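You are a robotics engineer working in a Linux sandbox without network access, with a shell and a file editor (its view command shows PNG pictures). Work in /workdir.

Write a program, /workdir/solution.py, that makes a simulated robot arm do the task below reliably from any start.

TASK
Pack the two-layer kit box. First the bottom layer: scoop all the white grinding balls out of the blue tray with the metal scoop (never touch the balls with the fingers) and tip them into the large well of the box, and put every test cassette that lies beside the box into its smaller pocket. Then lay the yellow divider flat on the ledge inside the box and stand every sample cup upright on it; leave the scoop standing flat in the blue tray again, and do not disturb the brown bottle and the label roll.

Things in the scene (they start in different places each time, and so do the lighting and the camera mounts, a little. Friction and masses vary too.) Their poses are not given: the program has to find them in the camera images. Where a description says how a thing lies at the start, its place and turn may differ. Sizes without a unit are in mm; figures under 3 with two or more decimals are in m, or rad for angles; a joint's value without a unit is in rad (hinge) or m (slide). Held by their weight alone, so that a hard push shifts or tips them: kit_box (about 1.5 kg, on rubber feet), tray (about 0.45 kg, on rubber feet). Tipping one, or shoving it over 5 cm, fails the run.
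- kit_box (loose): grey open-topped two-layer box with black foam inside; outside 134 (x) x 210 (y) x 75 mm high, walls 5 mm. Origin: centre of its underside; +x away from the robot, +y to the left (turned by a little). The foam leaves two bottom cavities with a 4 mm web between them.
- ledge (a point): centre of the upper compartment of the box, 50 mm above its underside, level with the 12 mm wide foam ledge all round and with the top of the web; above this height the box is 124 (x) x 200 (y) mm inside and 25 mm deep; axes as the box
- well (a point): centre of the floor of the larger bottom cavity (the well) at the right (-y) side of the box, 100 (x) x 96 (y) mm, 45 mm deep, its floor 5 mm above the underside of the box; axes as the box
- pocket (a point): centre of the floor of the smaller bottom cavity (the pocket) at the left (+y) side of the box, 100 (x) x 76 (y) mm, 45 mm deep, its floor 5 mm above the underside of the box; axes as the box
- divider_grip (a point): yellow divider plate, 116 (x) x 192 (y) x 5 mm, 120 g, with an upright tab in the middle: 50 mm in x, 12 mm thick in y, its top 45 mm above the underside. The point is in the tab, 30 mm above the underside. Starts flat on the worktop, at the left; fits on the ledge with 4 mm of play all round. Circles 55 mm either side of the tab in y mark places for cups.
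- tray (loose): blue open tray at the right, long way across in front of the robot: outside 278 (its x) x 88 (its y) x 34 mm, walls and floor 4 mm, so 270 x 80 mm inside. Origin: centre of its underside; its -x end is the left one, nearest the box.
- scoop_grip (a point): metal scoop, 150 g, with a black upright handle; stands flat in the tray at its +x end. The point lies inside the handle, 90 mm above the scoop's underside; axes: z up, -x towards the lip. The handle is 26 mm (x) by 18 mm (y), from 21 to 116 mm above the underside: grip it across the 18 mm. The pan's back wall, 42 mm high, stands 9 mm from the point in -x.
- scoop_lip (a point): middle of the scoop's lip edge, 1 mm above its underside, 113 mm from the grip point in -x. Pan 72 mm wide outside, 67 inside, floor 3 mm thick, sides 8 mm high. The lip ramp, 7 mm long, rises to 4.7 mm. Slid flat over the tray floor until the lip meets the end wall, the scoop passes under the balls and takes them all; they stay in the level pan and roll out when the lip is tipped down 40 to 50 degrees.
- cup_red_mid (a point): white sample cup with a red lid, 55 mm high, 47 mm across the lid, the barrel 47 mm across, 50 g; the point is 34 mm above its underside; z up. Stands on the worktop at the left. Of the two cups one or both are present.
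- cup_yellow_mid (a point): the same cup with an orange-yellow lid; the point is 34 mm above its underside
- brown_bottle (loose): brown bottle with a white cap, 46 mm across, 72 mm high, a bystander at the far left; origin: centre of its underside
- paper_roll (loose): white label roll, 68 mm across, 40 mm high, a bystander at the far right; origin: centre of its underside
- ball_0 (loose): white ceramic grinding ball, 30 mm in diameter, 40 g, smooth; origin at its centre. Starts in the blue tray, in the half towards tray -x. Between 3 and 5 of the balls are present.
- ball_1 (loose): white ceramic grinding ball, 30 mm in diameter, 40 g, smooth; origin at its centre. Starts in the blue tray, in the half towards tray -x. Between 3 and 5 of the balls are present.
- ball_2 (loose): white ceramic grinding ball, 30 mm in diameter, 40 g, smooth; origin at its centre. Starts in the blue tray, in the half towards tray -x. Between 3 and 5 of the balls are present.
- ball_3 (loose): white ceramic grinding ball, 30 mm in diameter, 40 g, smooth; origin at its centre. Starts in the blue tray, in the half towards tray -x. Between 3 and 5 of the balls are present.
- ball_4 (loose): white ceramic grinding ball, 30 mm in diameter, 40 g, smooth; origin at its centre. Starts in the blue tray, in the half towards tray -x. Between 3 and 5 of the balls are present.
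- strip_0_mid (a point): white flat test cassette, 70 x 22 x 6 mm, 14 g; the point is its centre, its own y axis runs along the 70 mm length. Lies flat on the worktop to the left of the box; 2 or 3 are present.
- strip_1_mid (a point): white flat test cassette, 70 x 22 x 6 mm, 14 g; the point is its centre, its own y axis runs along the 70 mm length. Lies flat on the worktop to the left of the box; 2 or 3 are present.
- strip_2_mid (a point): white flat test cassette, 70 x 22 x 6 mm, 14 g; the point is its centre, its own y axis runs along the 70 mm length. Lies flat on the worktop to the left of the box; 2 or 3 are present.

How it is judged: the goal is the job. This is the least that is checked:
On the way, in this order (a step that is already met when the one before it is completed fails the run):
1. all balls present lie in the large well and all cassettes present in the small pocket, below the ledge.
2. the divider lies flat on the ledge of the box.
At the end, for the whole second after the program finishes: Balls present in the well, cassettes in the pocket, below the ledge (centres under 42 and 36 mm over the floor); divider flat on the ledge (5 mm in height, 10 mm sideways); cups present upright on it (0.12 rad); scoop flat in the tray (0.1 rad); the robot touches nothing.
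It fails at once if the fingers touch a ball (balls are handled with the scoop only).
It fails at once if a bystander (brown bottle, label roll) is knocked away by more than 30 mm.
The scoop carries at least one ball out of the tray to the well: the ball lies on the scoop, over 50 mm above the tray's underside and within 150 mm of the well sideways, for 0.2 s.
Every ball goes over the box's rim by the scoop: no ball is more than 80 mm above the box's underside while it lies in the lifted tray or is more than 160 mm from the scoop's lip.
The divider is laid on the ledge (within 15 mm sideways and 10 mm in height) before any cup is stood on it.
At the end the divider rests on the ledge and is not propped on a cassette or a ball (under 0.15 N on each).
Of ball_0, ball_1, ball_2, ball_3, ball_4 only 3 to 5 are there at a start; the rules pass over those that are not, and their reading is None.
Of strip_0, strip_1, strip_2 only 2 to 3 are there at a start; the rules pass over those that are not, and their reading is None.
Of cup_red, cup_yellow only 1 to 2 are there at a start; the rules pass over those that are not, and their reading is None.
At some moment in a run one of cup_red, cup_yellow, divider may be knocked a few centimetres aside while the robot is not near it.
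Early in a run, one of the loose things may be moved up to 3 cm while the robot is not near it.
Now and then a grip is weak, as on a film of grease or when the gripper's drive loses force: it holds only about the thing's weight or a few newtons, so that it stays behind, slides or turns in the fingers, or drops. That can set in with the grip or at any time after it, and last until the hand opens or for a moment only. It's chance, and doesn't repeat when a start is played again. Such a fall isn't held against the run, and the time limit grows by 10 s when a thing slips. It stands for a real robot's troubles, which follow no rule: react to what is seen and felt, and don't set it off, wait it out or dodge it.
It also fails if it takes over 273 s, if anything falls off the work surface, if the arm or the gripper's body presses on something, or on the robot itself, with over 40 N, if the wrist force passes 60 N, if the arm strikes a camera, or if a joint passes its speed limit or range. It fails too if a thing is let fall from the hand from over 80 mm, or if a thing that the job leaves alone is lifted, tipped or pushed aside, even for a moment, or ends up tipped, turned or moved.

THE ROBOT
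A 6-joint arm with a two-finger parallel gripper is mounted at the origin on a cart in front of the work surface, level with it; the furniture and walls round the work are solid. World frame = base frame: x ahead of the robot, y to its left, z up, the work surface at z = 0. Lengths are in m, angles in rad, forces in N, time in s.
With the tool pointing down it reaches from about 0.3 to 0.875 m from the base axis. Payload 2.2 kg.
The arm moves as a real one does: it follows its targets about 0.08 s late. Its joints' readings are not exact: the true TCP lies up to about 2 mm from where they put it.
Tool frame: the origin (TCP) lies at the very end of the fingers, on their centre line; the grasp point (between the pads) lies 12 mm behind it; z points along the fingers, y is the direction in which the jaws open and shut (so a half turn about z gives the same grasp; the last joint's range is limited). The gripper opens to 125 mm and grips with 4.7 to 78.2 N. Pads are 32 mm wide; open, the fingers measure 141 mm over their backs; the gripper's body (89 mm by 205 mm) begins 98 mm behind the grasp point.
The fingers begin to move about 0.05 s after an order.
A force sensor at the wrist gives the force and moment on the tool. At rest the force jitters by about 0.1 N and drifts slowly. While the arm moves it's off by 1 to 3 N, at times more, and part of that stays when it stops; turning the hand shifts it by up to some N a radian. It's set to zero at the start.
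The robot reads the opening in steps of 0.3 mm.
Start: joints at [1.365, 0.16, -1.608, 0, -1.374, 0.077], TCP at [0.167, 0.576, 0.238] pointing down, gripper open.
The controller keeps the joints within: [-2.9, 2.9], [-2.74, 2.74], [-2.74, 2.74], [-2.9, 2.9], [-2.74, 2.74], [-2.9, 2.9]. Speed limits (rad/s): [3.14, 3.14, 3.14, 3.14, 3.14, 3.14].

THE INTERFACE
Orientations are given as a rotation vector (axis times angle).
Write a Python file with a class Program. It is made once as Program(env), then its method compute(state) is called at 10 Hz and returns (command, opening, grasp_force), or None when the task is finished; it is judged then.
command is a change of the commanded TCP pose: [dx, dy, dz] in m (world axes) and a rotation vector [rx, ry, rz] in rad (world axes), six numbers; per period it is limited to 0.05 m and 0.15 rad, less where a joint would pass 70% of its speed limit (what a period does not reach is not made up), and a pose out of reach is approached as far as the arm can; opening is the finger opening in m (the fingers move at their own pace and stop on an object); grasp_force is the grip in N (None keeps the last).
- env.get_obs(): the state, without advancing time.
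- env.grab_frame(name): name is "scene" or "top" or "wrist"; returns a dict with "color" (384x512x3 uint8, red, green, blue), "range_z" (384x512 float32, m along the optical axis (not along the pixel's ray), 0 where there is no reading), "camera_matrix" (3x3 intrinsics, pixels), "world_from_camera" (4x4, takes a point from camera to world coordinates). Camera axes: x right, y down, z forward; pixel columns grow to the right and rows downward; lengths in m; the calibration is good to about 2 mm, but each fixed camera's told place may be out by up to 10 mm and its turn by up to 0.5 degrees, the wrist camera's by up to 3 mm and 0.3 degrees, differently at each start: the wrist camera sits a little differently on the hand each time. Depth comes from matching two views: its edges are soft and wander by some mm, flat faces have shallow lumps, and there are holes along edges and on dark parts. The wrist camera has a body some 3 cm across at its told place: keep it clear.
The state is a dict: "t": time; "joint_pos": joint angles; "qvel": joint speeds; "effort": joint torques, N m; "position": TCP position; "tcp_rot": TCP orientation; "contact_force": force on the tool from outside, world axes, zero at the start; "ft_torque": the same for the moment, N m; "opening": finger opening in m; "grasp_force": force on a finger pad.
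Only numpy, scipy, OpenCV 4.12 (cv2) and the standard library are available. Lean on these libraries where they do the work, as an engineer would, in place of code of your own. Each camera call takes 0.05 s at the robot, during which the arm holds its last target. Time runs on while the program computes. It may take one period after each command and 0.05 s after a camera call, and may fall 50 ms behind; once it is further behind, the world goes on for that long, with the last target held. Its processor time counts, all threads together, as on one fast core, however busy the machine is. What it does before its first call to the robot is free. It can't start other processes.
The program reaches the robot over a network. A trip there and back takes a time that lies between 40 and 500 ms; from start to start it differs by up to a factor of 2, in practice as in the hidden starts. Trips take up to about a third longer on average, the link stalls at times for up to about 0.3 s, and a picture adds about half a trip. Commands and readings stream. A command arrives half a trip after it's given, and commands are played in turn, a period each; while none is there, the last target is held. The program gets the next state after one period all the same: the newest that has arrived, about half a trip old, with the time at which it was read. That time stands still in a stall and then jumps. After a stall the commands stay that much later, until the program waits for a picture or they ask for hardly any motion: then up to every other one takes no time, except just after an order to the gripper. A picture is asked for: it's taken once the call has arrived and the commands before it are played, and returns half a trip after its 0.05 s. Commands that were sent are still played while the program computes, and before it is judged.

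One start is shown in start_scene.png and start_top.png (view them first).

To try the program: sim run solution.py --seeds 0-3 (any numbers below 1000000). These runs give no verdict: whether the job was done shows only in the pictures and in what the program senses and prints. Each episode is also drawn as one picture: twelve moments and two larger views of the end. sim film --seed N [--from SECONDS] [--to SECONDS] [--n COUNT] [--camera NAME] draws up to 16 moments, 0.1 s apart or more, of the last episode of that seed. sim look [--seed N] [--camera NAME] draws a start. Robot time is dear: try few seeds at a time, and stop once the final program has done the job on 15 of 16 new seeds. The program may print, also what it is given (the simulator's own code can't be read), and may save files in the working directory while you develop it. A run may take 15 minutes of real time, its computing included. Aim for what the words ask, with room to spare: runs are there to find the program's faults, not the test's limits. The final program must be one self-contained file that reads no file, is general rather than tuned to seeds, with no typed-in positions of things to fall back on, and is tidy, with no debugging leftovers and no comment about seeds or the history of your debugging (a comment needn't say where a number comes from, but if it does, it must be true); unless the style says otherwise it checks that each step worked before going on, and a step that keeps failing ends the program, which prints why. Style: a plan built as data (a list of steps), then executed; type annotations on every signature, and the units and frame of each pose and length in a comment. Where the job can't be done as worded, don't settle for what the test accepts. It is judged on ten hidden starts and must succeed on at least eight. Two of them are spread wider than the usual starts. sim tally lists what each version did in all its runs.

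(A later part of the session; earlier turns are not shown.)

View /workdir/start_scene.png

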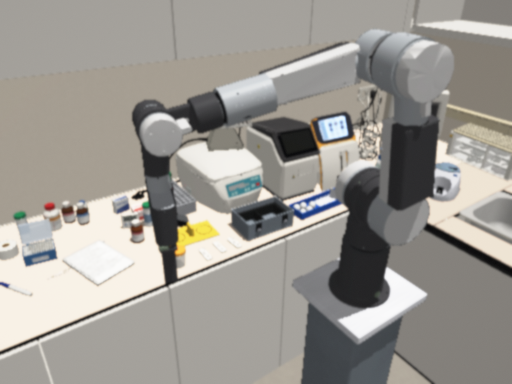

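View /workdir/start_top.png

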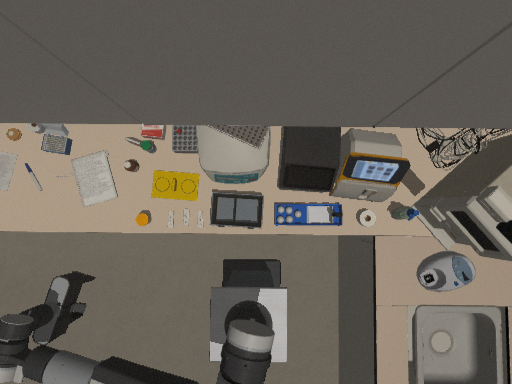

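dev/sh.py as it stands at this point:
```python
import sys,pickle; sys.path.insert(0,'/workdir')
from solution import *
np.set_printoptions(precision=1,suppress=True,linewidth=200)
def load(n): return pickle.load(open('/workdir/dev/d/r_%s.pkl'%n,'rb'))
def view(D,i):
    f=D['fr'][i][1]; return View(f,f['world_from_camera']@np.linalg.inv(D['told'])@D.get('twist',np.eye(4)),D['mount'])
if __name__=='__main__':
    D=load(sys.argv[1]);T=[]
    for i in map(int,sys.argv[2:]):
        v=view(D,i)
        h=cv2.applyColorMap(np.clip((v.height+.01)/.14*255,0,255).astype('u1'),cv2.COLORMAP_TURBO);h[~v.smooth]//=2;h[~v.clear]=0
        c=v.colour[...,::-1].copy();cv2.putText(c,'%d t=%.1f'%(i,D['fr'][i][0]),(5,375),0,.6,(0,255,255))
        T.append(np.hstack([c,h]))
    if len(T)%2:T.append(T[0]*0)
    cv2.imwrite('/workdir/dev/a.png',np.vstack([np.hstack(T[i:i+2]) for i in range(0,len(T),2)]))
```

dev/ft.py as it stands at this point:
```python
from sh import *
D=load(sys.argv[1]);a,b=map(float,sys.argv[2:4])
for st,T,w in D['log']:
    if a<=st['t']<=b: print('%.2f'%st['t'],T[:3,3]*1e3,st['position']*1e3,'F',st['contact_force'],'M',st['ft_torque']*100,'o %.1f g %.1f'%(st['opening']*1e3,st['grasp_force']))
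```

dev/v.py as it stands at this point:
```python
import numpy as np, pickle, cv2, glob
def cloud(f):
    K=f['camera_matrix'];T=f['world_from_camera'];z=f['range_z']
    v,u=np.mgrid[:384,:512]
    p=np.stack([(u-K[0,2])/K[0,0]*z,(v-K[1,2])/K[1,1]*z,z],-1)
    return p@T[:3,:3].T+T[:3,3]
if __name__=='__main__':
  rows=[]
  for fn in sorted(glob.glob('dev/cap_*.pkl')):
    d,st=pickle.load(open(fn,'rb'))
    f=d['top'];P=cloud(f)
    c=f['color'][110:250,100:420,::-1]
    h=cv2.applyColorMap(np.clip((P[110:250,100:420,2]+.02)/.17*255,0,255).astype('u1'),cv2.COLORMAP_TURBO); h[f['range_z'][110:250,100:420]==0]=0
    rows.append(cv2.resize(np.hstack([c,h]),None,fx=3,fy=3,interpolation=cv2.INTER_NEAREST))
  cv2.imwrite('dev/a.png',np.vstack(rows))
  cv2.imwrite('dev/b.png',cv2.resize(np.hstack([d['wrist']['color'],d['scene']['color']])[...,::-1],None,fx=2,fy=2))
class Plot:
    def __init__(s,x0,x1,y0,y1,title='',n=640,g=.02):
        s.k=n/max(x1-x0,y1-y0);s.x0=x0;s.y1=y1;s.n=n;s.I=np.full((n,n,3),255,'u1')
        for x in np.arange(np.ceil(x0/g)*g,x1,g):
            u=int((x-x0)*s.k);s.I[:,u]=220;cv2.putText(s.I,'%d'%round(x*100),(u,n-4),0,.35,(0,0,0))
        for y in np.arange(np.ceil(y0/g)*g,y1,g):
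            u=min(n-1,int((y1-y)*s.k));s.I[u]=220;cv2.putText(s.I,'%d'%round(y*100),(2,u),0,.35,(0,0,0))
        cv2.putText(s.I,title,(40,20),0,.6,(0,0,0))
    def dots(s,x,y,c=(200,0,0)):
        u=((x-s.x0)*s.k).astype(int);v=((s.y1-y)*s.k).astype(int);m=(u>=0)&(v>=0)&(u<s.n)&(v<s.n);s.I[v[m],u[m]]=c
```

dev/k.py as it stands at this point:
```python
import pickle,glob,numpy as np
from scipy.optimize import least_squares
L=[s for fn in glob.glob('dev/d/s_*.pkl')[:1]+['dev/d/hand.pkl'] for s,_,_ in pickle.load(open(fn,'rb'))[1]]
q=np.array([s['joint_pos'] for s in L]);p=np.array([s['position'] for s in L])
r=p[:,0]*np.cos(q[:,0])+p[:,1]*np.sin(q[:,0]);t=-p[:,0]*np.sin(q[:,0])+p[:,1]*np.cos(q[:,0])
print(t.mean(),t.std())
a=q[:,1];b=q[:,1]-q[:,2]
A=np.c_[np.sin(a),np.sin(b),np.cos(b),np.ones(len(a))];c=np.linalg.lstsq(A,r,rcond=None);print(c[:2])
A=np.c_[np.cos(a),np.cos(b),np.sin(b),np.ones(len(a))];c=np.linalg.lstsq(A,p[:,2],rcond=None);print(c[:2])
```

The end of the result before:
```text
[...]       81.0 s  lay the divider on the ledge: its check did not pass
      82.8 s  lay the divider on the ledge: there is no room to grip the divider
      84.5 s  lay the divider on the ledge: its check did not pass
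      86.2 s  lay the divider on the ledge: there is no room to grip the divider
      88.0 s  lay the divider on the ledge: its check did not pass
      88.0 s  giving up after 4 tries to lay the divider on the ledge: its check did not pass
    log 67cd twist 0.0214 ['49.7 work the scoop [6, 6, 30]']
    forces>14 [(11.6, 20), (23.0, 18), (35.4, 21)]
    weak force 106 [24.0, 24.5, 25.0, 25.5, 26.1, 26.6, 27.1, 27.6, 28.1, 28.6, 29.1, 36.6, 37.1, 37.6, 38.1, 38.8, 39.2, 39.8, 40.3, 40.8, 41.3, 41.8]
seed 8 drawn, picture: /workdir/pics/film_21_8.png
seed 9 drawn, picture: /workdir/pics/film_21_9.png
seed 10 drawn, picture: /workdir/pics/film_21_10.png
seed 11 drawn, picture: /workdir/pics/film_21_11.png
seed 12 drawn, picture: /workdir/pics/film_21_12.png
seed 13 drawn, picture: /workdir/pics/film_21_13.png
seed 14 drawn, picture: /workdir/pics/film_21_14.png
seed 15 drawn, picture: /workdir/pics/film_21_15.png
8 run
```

```bash
cd /workdir; cat > dev/txt.py <<'E'
from sh import *
print('\n'.join(load(sys.argv[1])['txt']))
E
python3 dev/txt.py 67cd | grep -i -A3 divider | head -20;python3 dev/txt.py 48b1 | sed -n '/work the/,/done/p'; python3 dev/ft.py 48b1 66.5 76|awk 'NR%2'; python3 dev/ft.py 8481 18.3 20.2; python3 dev/ft.py 3043 23.5 25;python3 dev/ft.py 67cd 23.5 24.6; python3 dev/sh.py 67cd 0 17; sim film --seed 10 --from 66 --to 77 --n 16 --camera wrist
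```

View /workdir/dev/a.png

View /workdir/pics/part_4_10.png

```text
4.9 find_divider (594.7 311.7 0.0 y-3.4 t0.1) 
4.9 find_cassettes ['(443.1 328.2 0.0 y-174.3 t0.0)', '(433.6 212.8 0.0 y-173.3 t0.0)', '(439.5 272.1 0.0 y-159.5 t0.0)'] 
4.9 find_cassettes ['(437.4 269.2 0.0 y-164.2 t0.0)', '(434.5 210.6 0.0 y-171.5 t0.0)', '(443.3 327.1 0.0 y-173.8 t0.0)'] 
4.9 find_cups ['(551.5 460.5 0.6 y0.0 t0.0)', '(439.2 406.1 0.7 y0.0 t0.0)'] 
--
75.8 find_divider (655.4 276.8 0.1 y-1.8 t0.1) 
75.8 find_divider (655.4 276.8 0.1 y-1.8 t0.1) 
75.8 grip the divider [-23, -21, -15]
lay the divider on the ledge: there is no room to grip the divider
77.4 pic 18
77.4 find_divider None 
lay the divider on the ledge: its check did not pass
79.1 pic 19
79.1 find_divider (655.6 276.8 0.1 y-1.8 t0.0) 
79.1 find_divider (655.6 276.8 0.1 y-1.8 t0.0) 
79.1 grip the divider [-23, -22, -16]
lay the divider on the ledge: there is no room to grip the divider
81.0 pic 20
81.0 find_divider None 
lay the divider on the ledge: its check did not pass
53.0 work the scoop [-3, -3, 23]
59.6 feel False left [0. 0. 0.]
60.7 pic 13
60.7 find_balls 2[[464, -223, 33], [462, -193, 38]] 
69.8 pic 14
69.8 reseated (448.7 -372.5 74.8 y-87.1 t0.2) from (448.8 -372.3 75.6 y-87.1 t0.3)
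74.6 feel True left [  0.    0.  -26.1]
scoop the balls into the well: the hand ran into something
76.6 pic 15
76.6 find_tray (446.7 -265.3 0.0 y-87.5 t0.0) 
76.6 find_scoop (449.4 -379.1 4.0 y-87.5 t0.0) 
76.6 find_balls 0[] 
76.6 reseated (449.4 -379.1 4.2 y-87.5 t0.2) from (449.4 -379.1 4.0 y-87.5 t0.0)
78.4 pic 16
78.4 find_box (488.6 10.3 0.0 y-3.8 t0.0) 
78.4 find_balls 3[[521, -1, 20], [455, 5, 20], [452, -57, 19]] 
done: scoop the balls into the well
66.52 [482.4 -79.5 172.3] [482.5 -78.9 171.2] F [ 2.9  0.3 -3.3] M [153.4 -10.3   2.5] o 25.7 g 75.0
66.72 [482.4 -79.5 172.3] [482.5 -79.2 172.1] F [ 2.4 -0.3 -3.1] M [145.4  -4.3  -1.6] o 25.7 g 75.0
66.89 [482.4 -79.5 172.3] [482.6 -79.2 172.3] F [ 2.5 -0.4 -3.3] M [146.5  -7.    1.8] o 25.7 g 75.0
67.11 [482.2 -82.3 174. ] [482.5 -79.2 172.4] F [ 2.6 -0.2 -3.1] M [149.   -7.2   1.1] o 25.7 g 75.0
67.32 [481.3 -96.4 182.3] [482.4 -79.4 172.4] F [ 2.7  1.  -4.7] M [165.2  -8.4   1. ] o 25.7 g 75.0
67.52 [ 480.1 -113.2  192.4] [482.3 -88.  178.5] F [ 2.8  1.4 -4. ] M [154.2 -10.1   1.8] o 25.7 g 75.0
67.72 [ 479.1 -128.   193.9] [ 480.7 -105.8  190.7] F [ 2.3  1.5 -2.1] M [108.6  -2.8   0.6] o 25.7 g 75.0
67.92 [ 478.2 -140.7  186.9] [ 477.2 -122.6  196. ] F [ 2.   1.2 -1.7] M [78.7  4.2 -2.9] o 25.7 g 75.0
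68.11 [ 477.4 -153.3  180. ] [ 475.8 -135.3  191.8] F [ 2.6 -0.1 -2.8] M [54.5 -0.1  1.1] o 25.7 g 75.0
68.29 [ 471.3 -174.6  175.3] [ 474.3 -146.8  185.3] F [ 2.2  0.5 -1.7] M [25.6  3.   1. ] o 25.7 g 75.0
68.50 [ 456.8 -209.8  174.4] [ 473.2 -163.3  178.8] F [ 3.9  1.3 -1.5] M [ 5.2 -9.   1.4] o 25.7 g 75.0
68.72 [ 445. -247.  172.] [ 461.  -195.2  175.7] F [ 2.1  2.3 -1.8] M [-10.7   0.2   0.7] o 25.7 g 75.0
68.92 [ 444.4 -285.5  163.7] [ 445.8 -231.   175.2] F [ 1.3  1.6 -1.4] M [-9.4 17.4  2.6] o 25.7 g 75.0
69.12 [ 446.4 -324.3  154.1] [ 440.1 -268.6  169.6] F [ 2.1  2.1 -1.7] M [-12.4  14.6   2.1] o 25.7 g 75.0
69.31 [ 448.2 -359.9  145.2] [ 441.8 -305.4  159.8] F [ 0.4  1.5 -3.3] M [-13.5   3.4   1.2] o 25.7 g 75.0
69.51 [ 448.8 -373.   142. ] [ 443.7 -343.9  149.9] F [ 1.5  1.  -2.1] M [-25.9   0.6   2. ] o 25.7 g 75.0
69.72 [ 448.8 -373.   142. ] [ 446.4 -369.9  142.6] F [ 3.8  1.1 -2.1] M [-33.4  -4.5   1.2] o 25.7 g 75.0
70.12 [ 448.4 -372.8  132. ] [ 448.6 -372.6  142.4] F [ 2.4  1.8 -1.7] M [-13.7   4.2   2.2] o 25.7 g 75.0
70.32 [ 448.8 -373.   122. ] [ 451.2 -374.3  139.2] F [2.2 0.9 0.8] M [-19.6   0.7   1.2] o 25.7 g 75.0
70.52 [ 448.8 -373.   119.3] [ 449.3 -372.6  123.7] F [ 2.   1.8 -1.8] M [-11.    7.2   2.6] o 25.7 g 75.0
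70.71 [ 448.8 -373.   106. ] [ 450.3 -373.3  121.9] F [ 1.9  1.3 -1.1] M [-12.1   3.1   0.7] o 25.7 g 75.0
70.83 [ 448.8 -373.    90. ] [ 450.8 -373.7  118.1] F [ 1.4  1.2 -0.8] M [-14.9   2.1   1.6] o 25.7 g 75.0
71.10 [ 448.8 -373.    82. ] [ 448.8 -372.2  104.4] F [ 1.8  2.  -1.1] M [-3.  18.7  3. ] o 25.7 g 75.0
71.33 [ 450.6 -374.2   92.6] [ 452.9 -375.9   99.2] F [-4.6  7.  46. ] M [310.   77.6  41.1] o 25.7 g 75.3
71.52 [ 452.4 -375.4  103.2] [ 454.6 -376.6   93.3] F [-2.6  6.4 36.8] M [273.3 -19.8  26.7] o 25.7 g 75.1
71.72 [ 452.4 -375.4  103.2] [ 452.2 -374.1  100. ] F [ 2.1  3.7 -0.5] M [14.5  3.6  1.5] o 25.7 g 75.0
71.91 [ 452.4 -375.4  109.8] [ 452.3 -374.5  101.5] F [ 2.   2.8 -2.5] M [3.3 9.7 1.3] o 25.7 g 75.0
72.12 [ 452.4 -375.4  143.2] [ 452.  -374.8  102.6] F [ 2.4  1.3 -4.4] M [-18.7   7.    1.2] o 25.7 g 75.0
72.33 [ 451.4 -375.7  180. ] [ 452.6 -375.1  125.5] F [ 1.7  2.2 -3.3] M [-15.5   3.7   1.7] o 25.7 g 75.0
72.53 [ 449.6 -376.2  173.7] [ 454.2 -376.1  167.2] F [ 2.   2.4 -0.2] M [-9.6  7.   2.4] o 25.7 g 75.0
72.72 [ 449.6 -376.2  133.7] [ 454.4 -377.2  185.9] F [2.9 1.2 0.1] M [-20.3  -1.9   0.8] o 25.7 g 75.0
72.92 [ 449.6 -376.2  109.2] [ 450.9 -376.2  151.6] F [ 0.7  2.  -2. ] M [-9.8 10.2  2.3] o 25.7 g 75.0
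73.12 [ 449.6 -376.2  107. ] [ 449.1 -375.1  116.3] F [ 3.   1.2 -2.9] M [-16.6   1.2   1.3] o 25.7 g 75.0
73.30 [ 449.6 -376.2  107. ] [ 449.9 -375.8  106.8] F [ 1.8  2.1 -2.2] M [-13.1   7.4   1.9] o 25.7 g 75.0
73.53 [ 449.6 -376.2  105.1] [ 450.6 -376.3  107. ] F [ 1.9  1.9 -1.6] M [-13.3   5.    1.5] o 25.7 g 75.0
73.72 [ 449.6 -376.2  101.2] [ 450.7 -376.4  107.1] F [ 2.1  2.  -1.6] M [-10.1   7.7   2.1] o 25.7 g 75.0
73.92 [ 449.6 -376.2   97.3] [ 450.8 -376.5  103.7] F [ 2.8  1.9 -1.4] M [-12.9   7.1   2.6] o 25.7 g 75.0
74.12 [ 449.6 -376.2   93.4] [ 450.5 -376.4   99.2] F [ 2.   2.  -1.3] M [-15.4   6.9   2. ] o 25.7 g 75.0
74.33 [ 449.6 -376.2   96.1] [ 450.4 -376.6   96.1] F [0.7 2.8 4.2] M [36.8 31.2  9.1] o 25.7 g 75.0
74.52 [ 449.6 -376.2   96.1] [ 450.4 -376.9   95.6] F [-2.9  4.3 17.2] M [112.2  89.4  23.4] o 25.7 g 75.0
74.71 [ 449.6 -376.2   96.1] [ 450.4 -376.6   96. ] F [0.1 2.8 5.9] M [33.8 34.4  9.9] o 25.7 g 75.0
74.92 [ 449.6 -376.2   96.1] [ 450.1 -376.    95.1] F [ 1.1  2.5 -0.3] M [ 4.5 16.2  1.7] o 45.4 g 0.0
75.12 [ 449.6 -376.2  126.1] [ 450.1 -376.    95.3] F [2.  2.  0.2] M [-2.2  8.   2.1] o 50.1 g 0.0
75.33 [ 449.6 -376.2  158.7] [ 447.8 -374.3  106.2] F [ 3.7  2.  -2.9] M [-4.4  2.8  2.5] o 50.1 g 0.0
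75.53 [ 443.5 -368.7  162.7] [ 451.7 -377.2  150.3] F [-0.2  2.5  3.6] M [-6.1  7.7  2.2] o 50.1 g 0.0
75.72 [ 412.9 -331.6  176.2] [ 450.1 -376.1  160.7] F [ 4.8 -0.3  0.2] M [-20.9 -15.3   1.9] o 53.1 g 0.0
75.92 [ 376.6 -287.4  192.2] [ 430.2 -353.5  167.8] F [ 4.8  0.4 -0.2] M [-27.5 -16.    2.8] o 100.2 g 0.0
18.34 [483.7  81.6  10.4] [484.4  80.4  12.4] F [-2.8  7.4 -0.2] M [-2.1 -1.6 -8.9] o 21.7 g 20.0
18.44 [483.7  81.6   9.4] [484.4  80.4  11.3] F [-2.4  7.2 -0.2] M [-2.  -1.6 -9.1] o 21.7 g 20.0
18.53 [483.7  81.6   8.4] [484.4  80.4  10.4] F [-2.8  7.3  0. ] M [-2.2 -1.5 -8.6] o 21.7 g 20.0
18.63 [483.7  81.6   7.4] [484.4  80.4   9.4] F [-2.3  7.4 -0.2] M [-1.2 -1.2 -8.7] o 21.7 g 20.0
18.74 [483.7  81.6   6.4] [484.3  80.5   8.3] F [-2.7  7.4 -0.2] M [-1.4 -1.8 -8.8] o 21.7 g 20.0
18.84 [483.7  81.6   5.4] [484.4  80.4   7.3] F [-2.6  7.6  0. ] M [-1.9 -1.4 -8.6] o 21.7 g 20.0
18.94 [483.7  81.6   4.4] [484.3  80.4   6.3] F [-2.9  7.7 -0.2] M [-1.5 -1.8 -8.9] o 21.7 g 20.0
19.04 [483.7  81.6   5.8] [484.6  80.5   5.8] F [-3.4  7.2  4. ] M [-3.5 12.7 -7.7] o 21.7 g 20.1
19.14 [483.7  81.6   5.8] [484.7  80.5   5.7] F [-6.   7.5 13. ] M [ -3.9  67.7 -10.6] o 21.7 g 21.8
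19.23 [483.7  81.6   5.8] [484.7  80.5   5.7] F [-7.2  8.  18.2] M [  0.2 102.6 -12.1] o 21.7 g 23.1
19.33 [483.7  81.6   5.8] [484.7  80.5   5.6] F [-6.7  7.7 15.9] M [  2.1  91.  -10.3] o 21.7 g 22.6
19.44 [483.7  81.6   5.8] [484.7  80.5   5.7] F [-6.7  7.8 15.2] M [ -1.3  86.9 -10.9] o 21.7 g 22.4
19.52 [483.7  81.6   5.8] [484.7  80.5   5.7] F [-6.6  7.7 15.2] M [  0.   86.9 -10.6] o 21.7 g 22.4
19.64 [483.7  81.6   5.8] [484.5  86.2   5.8] F [-8.2 25.6 18. ] M [432.2 142.  -16.1] o 33.7 g 8.8
19.74 [483.7  81.6  15.8] [484.4  87.1   5.8] F [-8.2 25.6 18. ] M [439.2 136.6 -15.3] o 35.4 g 8.9
19.83 [483.7  81.6  35.8] [484.4  87.2   5.8] F [-8.  25.2 17.9] M [433.6 134.8 -15.5] o 35.7 g 8.9
19.94 [483.7  81.6  65.8] [484.6  86.1   5.9] F [-3.8 18.3  2.2] M [136.5  17.4 -13.8] o 35.7 g 1.1
20.04 [483.7  81.6  95.8] [479.6  80.5  11.1] F [-3.7  9.4 -2.1] M [ 3.8 11.5 -8.8] o 36.1 g 0.0
20.14 [483.7  81.6 120.5] [480.8  80.2  31.2] F [-1.8  7.5 -1.3] M [-13.  -17.2  -8.1] o 36.1 g 0.0
23.50 [443.4 274.    0.9] [444.3 274.2   0.4] F [-1.2  1.4  5.2] M [-36.   40.1  -3.7] o 44.1 g 2.5
23.62 [443.4 274.    1.1] [444.3 274.2   0.4] F [-1.   1.3  5.1] M [-35.6  39.1  -3.1] o 44.1 g 2.5
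23.72 [443.4 274.    1.1] [444.3 274.2   0.4] F [-0.6  1.8  3.6] M [-24.1  23.6  -1.4] o 44.1 g 1.7
23.81 [443.4 274.    1.1] [444.3 274.2   0.5] F [0.4 2.  0.5] M [-11.5   4.3   0.7] o 44.1 g 0.2
23.93 [443.4 274.    1.1] [444.2 274.2   0.9] F [0.7 2.2 0.3] M [-11.1   1.7   0.7] o 36.4 g 0.0
24.02 [443.4 274.    1.1] [444.1 274.1   1. ] F [ 0.5  2.1 -0.1] M [-11.6   2.5   0.3] o 21.7 g 20.0
24.12 [443.4 274.    9.5] [444.  274.    1.2] F [0.6 2.  0. ] M [-11.2   1.8   0.8] o 21.7 g 20.0
24.23 [443.4 274.   26.1] [444.  274.    1.3] F [ 0.6  2.  -0.2] M [-11.1   1.    0.4] o 22.0 g 4.8
24.32 [443.4 274.   51.1] [442.6 272.8   2.6] F [-0.1  1.1 -1.1] M [-11.6   1.7  -0.9] o 22.0 g 1.8
24.41 [443.4 274.   76.1] [441.  271.9  11.2] F [-0.2  2.4 -1.9] M [-11.7   2.8   1.1] o 20.0 g 0.0
24.52 [443.4 274.   86.1] [442.1 272.7  32.6] F [ 1.1  2.4 -1.1] M [-6.9 -2.   0.2] o 2.0 g 0.0
24.62 [443.4 274.  106.1] [443.4 273.6  58.8] F [0.7 1.7 1.8] M [-8.5 -1.2  0.8] o 0.3 g 0.0
24.72 [443.4 274.  134.1] [445.9 275.5  82. ] F [0.8 1.7 4.5] M [-5.  -3.1  0.7] o 0.3 g 0.0
24.82 [443.4 274.  152. ] [442.4 272.8  93.5] F [-0.6  1.7 -2.9] M [-21.7   9.6   0.6] o 0.3 g 0.0
24.92 [443.4 274.  160. ] [441.  271.9 112.2] F [-0.   3.4 -2.5] M [-11.    2.9   0.8] o 0.3 g 0.0
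23.58 [437.6 270.8   1.2] [438.5 271.1   0.5] F [ 0.9 -2.   3.2] M [-5.1 18.5 -8.9] o 44.1 g 1.4
23.68 [437.6 270.8   1.2] [438.5 270.9   0.5] F [ 2.  -3.   0.8] M [-8.7 -4.7 -6.7] o 31.1 g 0.2
23.78 [437.6 270.8   1.2] [438.3 270.9   0.6] F [ 1.6 -2.3  0.2] M [ 2.   2.3 -7. ] o 21.7 g 20.0
23.88 [437.6 270.8   9.5] [438.2 271.    0.8] F [ 1.6 -1.9  0. ] M [ 5.7  4.  -7.2] o 21.7 g 20.0
23.98 [437.6 270.8  26.2] [438.2 270.9   1. ] F [ 2.  -1.5 -0.1] M [ 6.  -0.8 -7.5] o 22.0 g 8.4
24.08 [437.6 270.8  51.2] [435.9 269.1   4.5] F [ 1.  -2.9 -2.2] M [-3.4  8.2 -7.2] o 22.0 g 8.1
24.18 [437.6 270.8  76.2] [435.3 268.7  17.9] F [ 1.7 -4.6 -1.7] M [-2.9  7.3 -7.5] o 22.0 g 8.1
24.27 [437.6 270.8 101.2] [436.3 269.5  38.5] F [ 1.3 -3.4 -0.8] M [ 0.4  3.8 -6.2] o 22.0 g 8.1
24.38 [439.  265.6 120.8] [437.8 270.7  67.2] F [ 1.9 -0.8  0.6] M [ 6.4 -2.5 -7. ] o 22.0 g 8.1
24.48 [442.7 252.4 132.1] [437.7 270.7  92.4] F [ 2.9 -1.  -1. ] M [ 3.7  3.3 -7.5] o 22.0 g 8.1
24.58 [448.5 231.1 135. ] [438.8 269.3 115. ] F [ 2.6 -0.8  0.9] M [14.3  3.4 -7.5] o 22.0 g 8.1
picture: /workdir/pics/part_4_10.png
```

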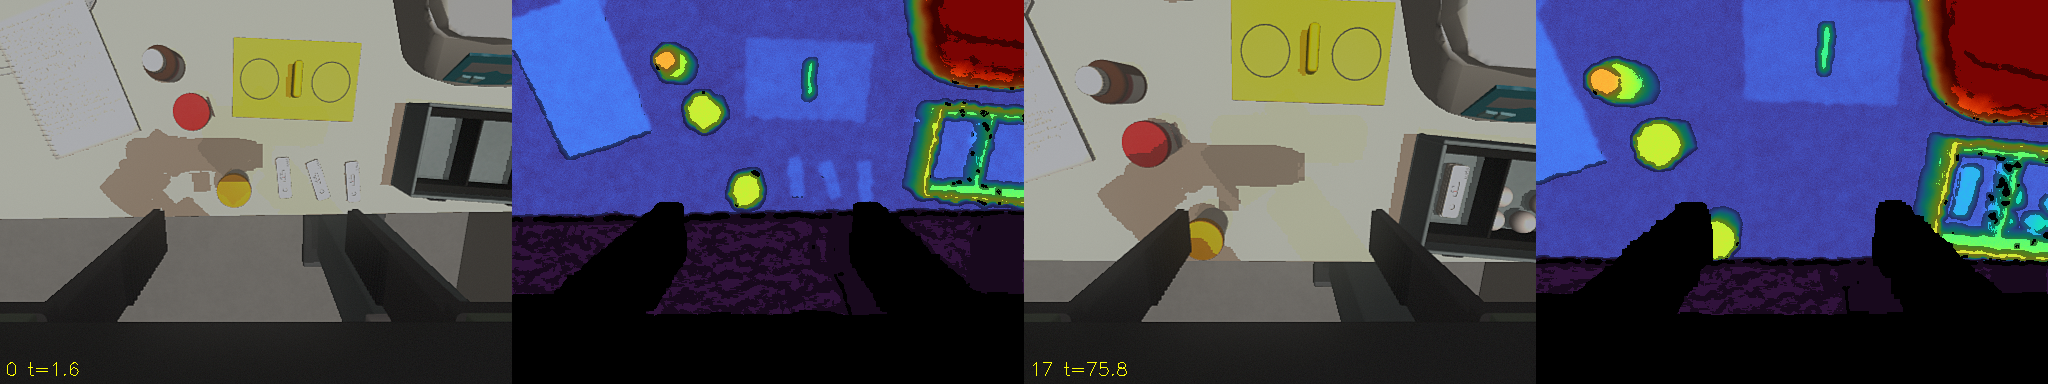

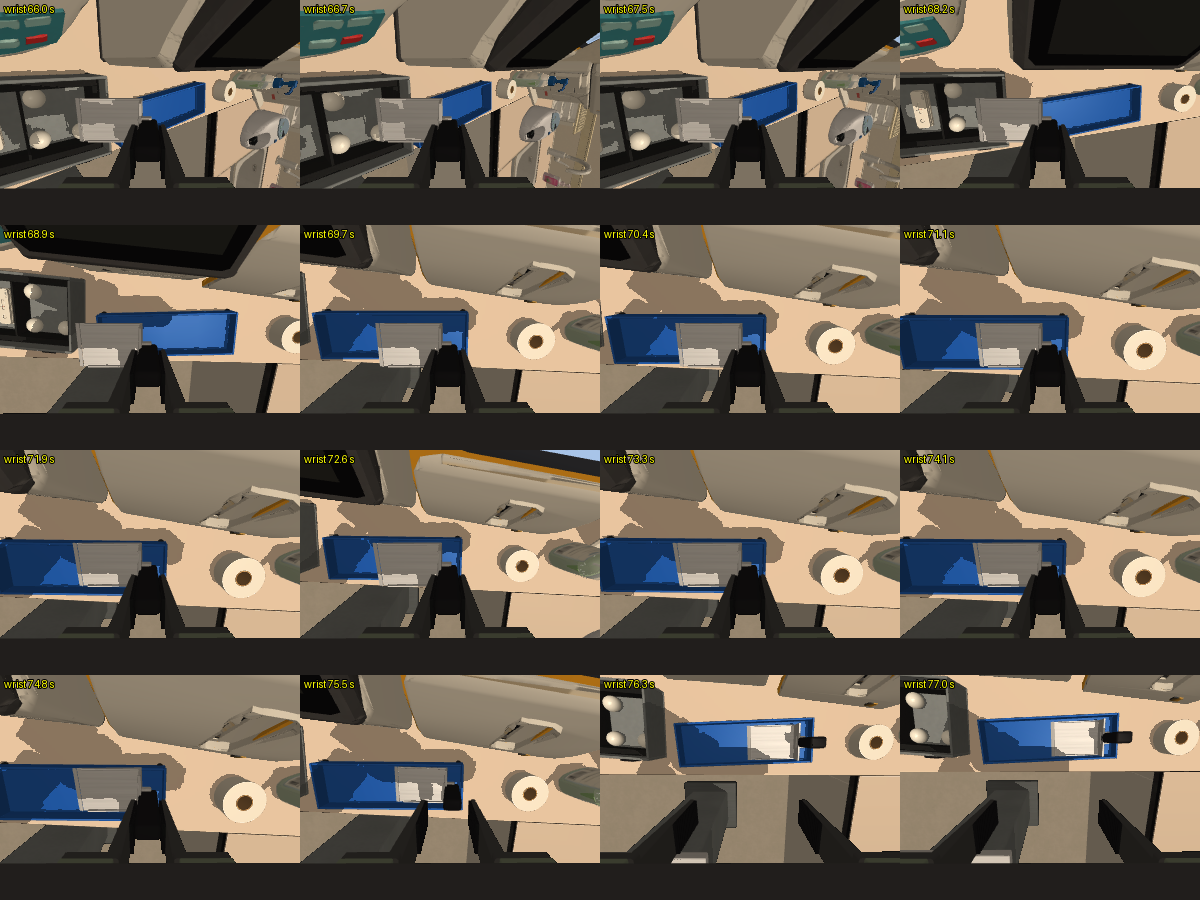

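```bash
cd /workdir/dev; python3 txt.py 48b1 | grep -E 'find_tray|find_scoop'; cat > t6.py <<'E'
from sh import *
from v import cloud
fr,_=pickle.load(open('d/hand.pkl','rb'))
for k,f,st in fr[::2]:
    P=cloud(f)[f['range_z']>0]-st['position']
    P=P[np.linalg.norm(P[:,:2],axis=1)<.13]
    for z in np.arange(0,.6,.04):
        q=P[abs(P[:,2]-z)<.02]
        if len(q)>20: print(round(z,2),len(q),np.percentile(q[:,:2],[3,97],axis=0).T.ravel()*1e3)
    print(np.percentile(P[:,2],99.7))
f=fr[0][1];P=cloud(f)[f['range_z']>0];P=P[(abs(P[:,0]-.69)<.02)&(P[:,2]>.45)&(P[:,1]>.1)];print('cup',np.percentile(P[:,2],[.1,1])*1e3)
f=fr[1][1];P=cloud(f)[f['range_z']>0];P=P[(abs(P[:,0]-.69)<.02)&(P[:,2]>.45)&(P[:,1]>.1)];print('cup',np.percentile(P[:,2],[.1,1])*1e3)
def tray_distance(p): return np.maximum(slab_distance(p,TRAY_HALF,-1,TRAY_RIM),-slab_distance(p,TRAY_INNER_HALF,TRAY_FLOOR,1))
import re
for n in '48b1 8481 c22a 98be 3043 b643 3fc5 67cd'.split():
    D=load(n);print(n)
    i0=[int(D['txt'][i-1].split()[-1]) for i,l in enumerate(D['txt']) if 'find_tray' in l and 'pic' in D['txt'][i-1]][0]
    t0=find_tray(view(D,i0));print(' colour',np.r_[t0[:2,3],yaw_of(t0)]*1e3)
    for i in range(i0,i0+5):
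        v=view(D,i);pts=v.points[v.blue&v.between(.008,.030)][::2]
        r=least_squares(lambda g:tray_distance(local(make_pose((*g[:2],0),g[2]),pts)),[*t0[:2,3],yaw_of(t0)],loss='cauchy',f_scale=.0015,x_scale=[1,1,10])
        s=''
        if i==i0+3:
            sc=t0@make_pose((.107,0,.074));q=local(sc,v.points[v.clear&v.smooth]);q=q[(abs(q[:,2]-.005)<.006)&(q[:,0]>-.108)&(q[:,0]<-.06)&(abs(q[:,1])<.06)]
            s=np.percentile(q[:,1],[1,99])*1e3
        print(' ',i,len(pts),r.x*1e3,s)
    t0=find_tray(view(D,i0+4));print(' colour',np.r_[t0[:2,3],yaw_of(t0)]*1e3)
E
python3 t6.py
```

```text
5.1 find_tray (446.0 -266.3 0.0 y-87.1 t0.0) 
51.8 find_tray (443.4 -266.1 0.0 y-87.1 t0.0) 
51.8 find_scoop (450.5 -372.5 4.0 y-87.1 t0.0) 
53.0 find_scoop (449.6 -376.2 4.0 y-87.1 t0.0) 
76.6 find_tray (446.7 -265.3 0.0 y-87.5 t0.0) 
76.6 find_scoop (449.4 -379.1 4.0 y-87.5 t0.0) 
0.0 77 [-45.   85.2  -0.5  52.7]
0.04 172 [-45.8  92.2 -55.8  53.9]
0.08 266 [-52.7  67.1 -50.7  56.3]
0.12 414 [-71.3  54.9 -67.3  72.7]
0.16 906 [-74.2  34.1 -54.3  74.5]
0.2 1048 [-74.8  33.7 -49.9  74.2]
0.24 954 [-65.8  36.6 -44.5  67. ]
0.28 293 [-18.5  13.9 -13.9  28.4]
0.32 569 [-51.6  33.  -97.   28.3]
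0.36 1267 [-113.2   -1.7  -88.8   45.3]
0.4 2319 [-113.9   -5.6  -88.1   50.3]
0.44 307 [-111.7   -0.1   -3.3   36.9]
0.42820790734899644
0.0 61 [ -9.3 104.8 -82.7  53.6]
0.04 116 [-39.4  67.4 -84.5  56.3]
0.08 136 [-35.6  93.8 -70.   57.8]
0.12 605 [-63.7  67.5 -63.   81. ]
0.16 1530 [-66.7  42.9 -60.7  75.2]
0.2 1940 [-68.1  58.9 -71.7  80.1]
0.24 865 [-50.3  47.6 -52.7  52.6]
0.28 457 [-18.3  26.5 -19.6  26.1]
0.32 537 [-48.5  32.8 -98.7  27.9]
0.36 1212 [-111.6   -7.9  -86.9   43.2]
0.4 2296 [-112.   -15.5  -88.1   48.3]
0.44 297 [-111.3   -3.7   -8.1   35.8]
0.42784546981881655
cup [636.8 641.1]
cup [613.1 660.3]
48b1
 colour [  443.4  -266.1 -1520.3]
  11 1879 [  443.   -266.4 -1519.9] 
  12 2200 [  443.1  -267.  -1519.7] 
  13 2962 [  443.3  -265.  -1518.4] 
  14 2080 [  443.1  -267.7 -1522.1] [-32.2  34.4]
  15 1731 [  446.3  -265.5 -1528.7] 
 colour [  446.7  -265.3 -1527. ]
8481
 colour [  462.9  -269.6 -1586.8]
  9 1836 [  462.7  -269.9 -1587.5] 
  10 2198 [  462.5  -269.7 -1586.3] 
  11 2433 [  462.5  -268.8 -1582.6] 
  12 1737 [  462.1  -270.  -1590.7] [-33.1  32.7]
  13 1678 [  462.7  -269.6 -1587.3] 
 colour [  463.   -269.7 -1586.8]
c22a
 colour [  477.8  -270.7 -1512.4]
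  9 980 [  478.1  -269.9 -1522.7] 
  10 911 [  477.9  -268.8 -1512. ] 
  11 1828 [  476.9  -269.9 -1506.5] 
  12 1172 [  477.3  -271.  -1515.1] [-34.5  31. ]
  13 839 [  477.5  -270.8 -1514.3] 
 colour [  477.8  -270.7 -1513. ]
98be
 colour [  464.5  -196.1 -1620.3]
  9 1919 [  464.2  -196.7 -1620.4] 
  10 2193 [  464.   -197.2 -1618.3] 
  11 2648 [  464.3  -195.2 -1615.6] 
  12 1813 [  464.   -196.6 -1624.1] [-33.2  33.4]
  13 1792 [  464.3  -196.5 -1621.5] 
 colour [  464.5  -196.1 -1620.3]
3043
 colour [  441.9  -310.6 -1620.4]
  14 1788 [  441.7  -311.  -1621.3] 
  15 2070 [  441.6  -309.7 -1619.1] 
  16 2910 [  441.   -311.6 -1619.7] 
  17 2088 [  441.1  -309.7 -1621.4] [-33.4  32.8]
  18 1727 [  441.8  -310.8 -1620.5] 
 colour [  441.9  -310.6 -1620.4]
b643
 colour [  451.2  -369.1 -1637.6]
  11 1698 [  450.9  -369.7 -1636.9] 
  12 2199 [  450.8  -369.4 -1636.9] 
  13 2878 [  450.9  -368.7 -1636.2] 
  14 2042 [  450.8  -369.3 -1638.1] [-31.9  34.3]
  15 1612 [  450.9  -369.5 -1635.7] 
 colour [  451.2  -369.  -1637.4]
3fc5
 colour [  460.1  -277.6 -1537.4]
  9 904 [  459.8  -277.3 -1539.3] 
  10 1702 [  459.7  -276.  -1536.5] 
  11 1834 [  459.3  -276.9 -1538.5] 
  12 1958 [  459.2  -276.2 -1537.7] [-34.9  32. ]
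  13 848 [  459.8  -276.5 -1538.6] 
 colour [  460.1  -277.1 -1537.9]
67cd
 colour [  435.3  -257.7 -1594.1]
  11 1534 [  434.9  -257.7 -1593.6] 
  12 1635 [  435.3  -257.5 -1592.1] 
  13 2379 [  434.5  -257.5 -1591.5] 
  14 1527 [  434.9  -257.3 -1595.8] [-32.7  34. ]
  15 1432 [  434.7  -257.8 -1595.3] 
 colour [  435.2  -257.7 -1594. ]
```

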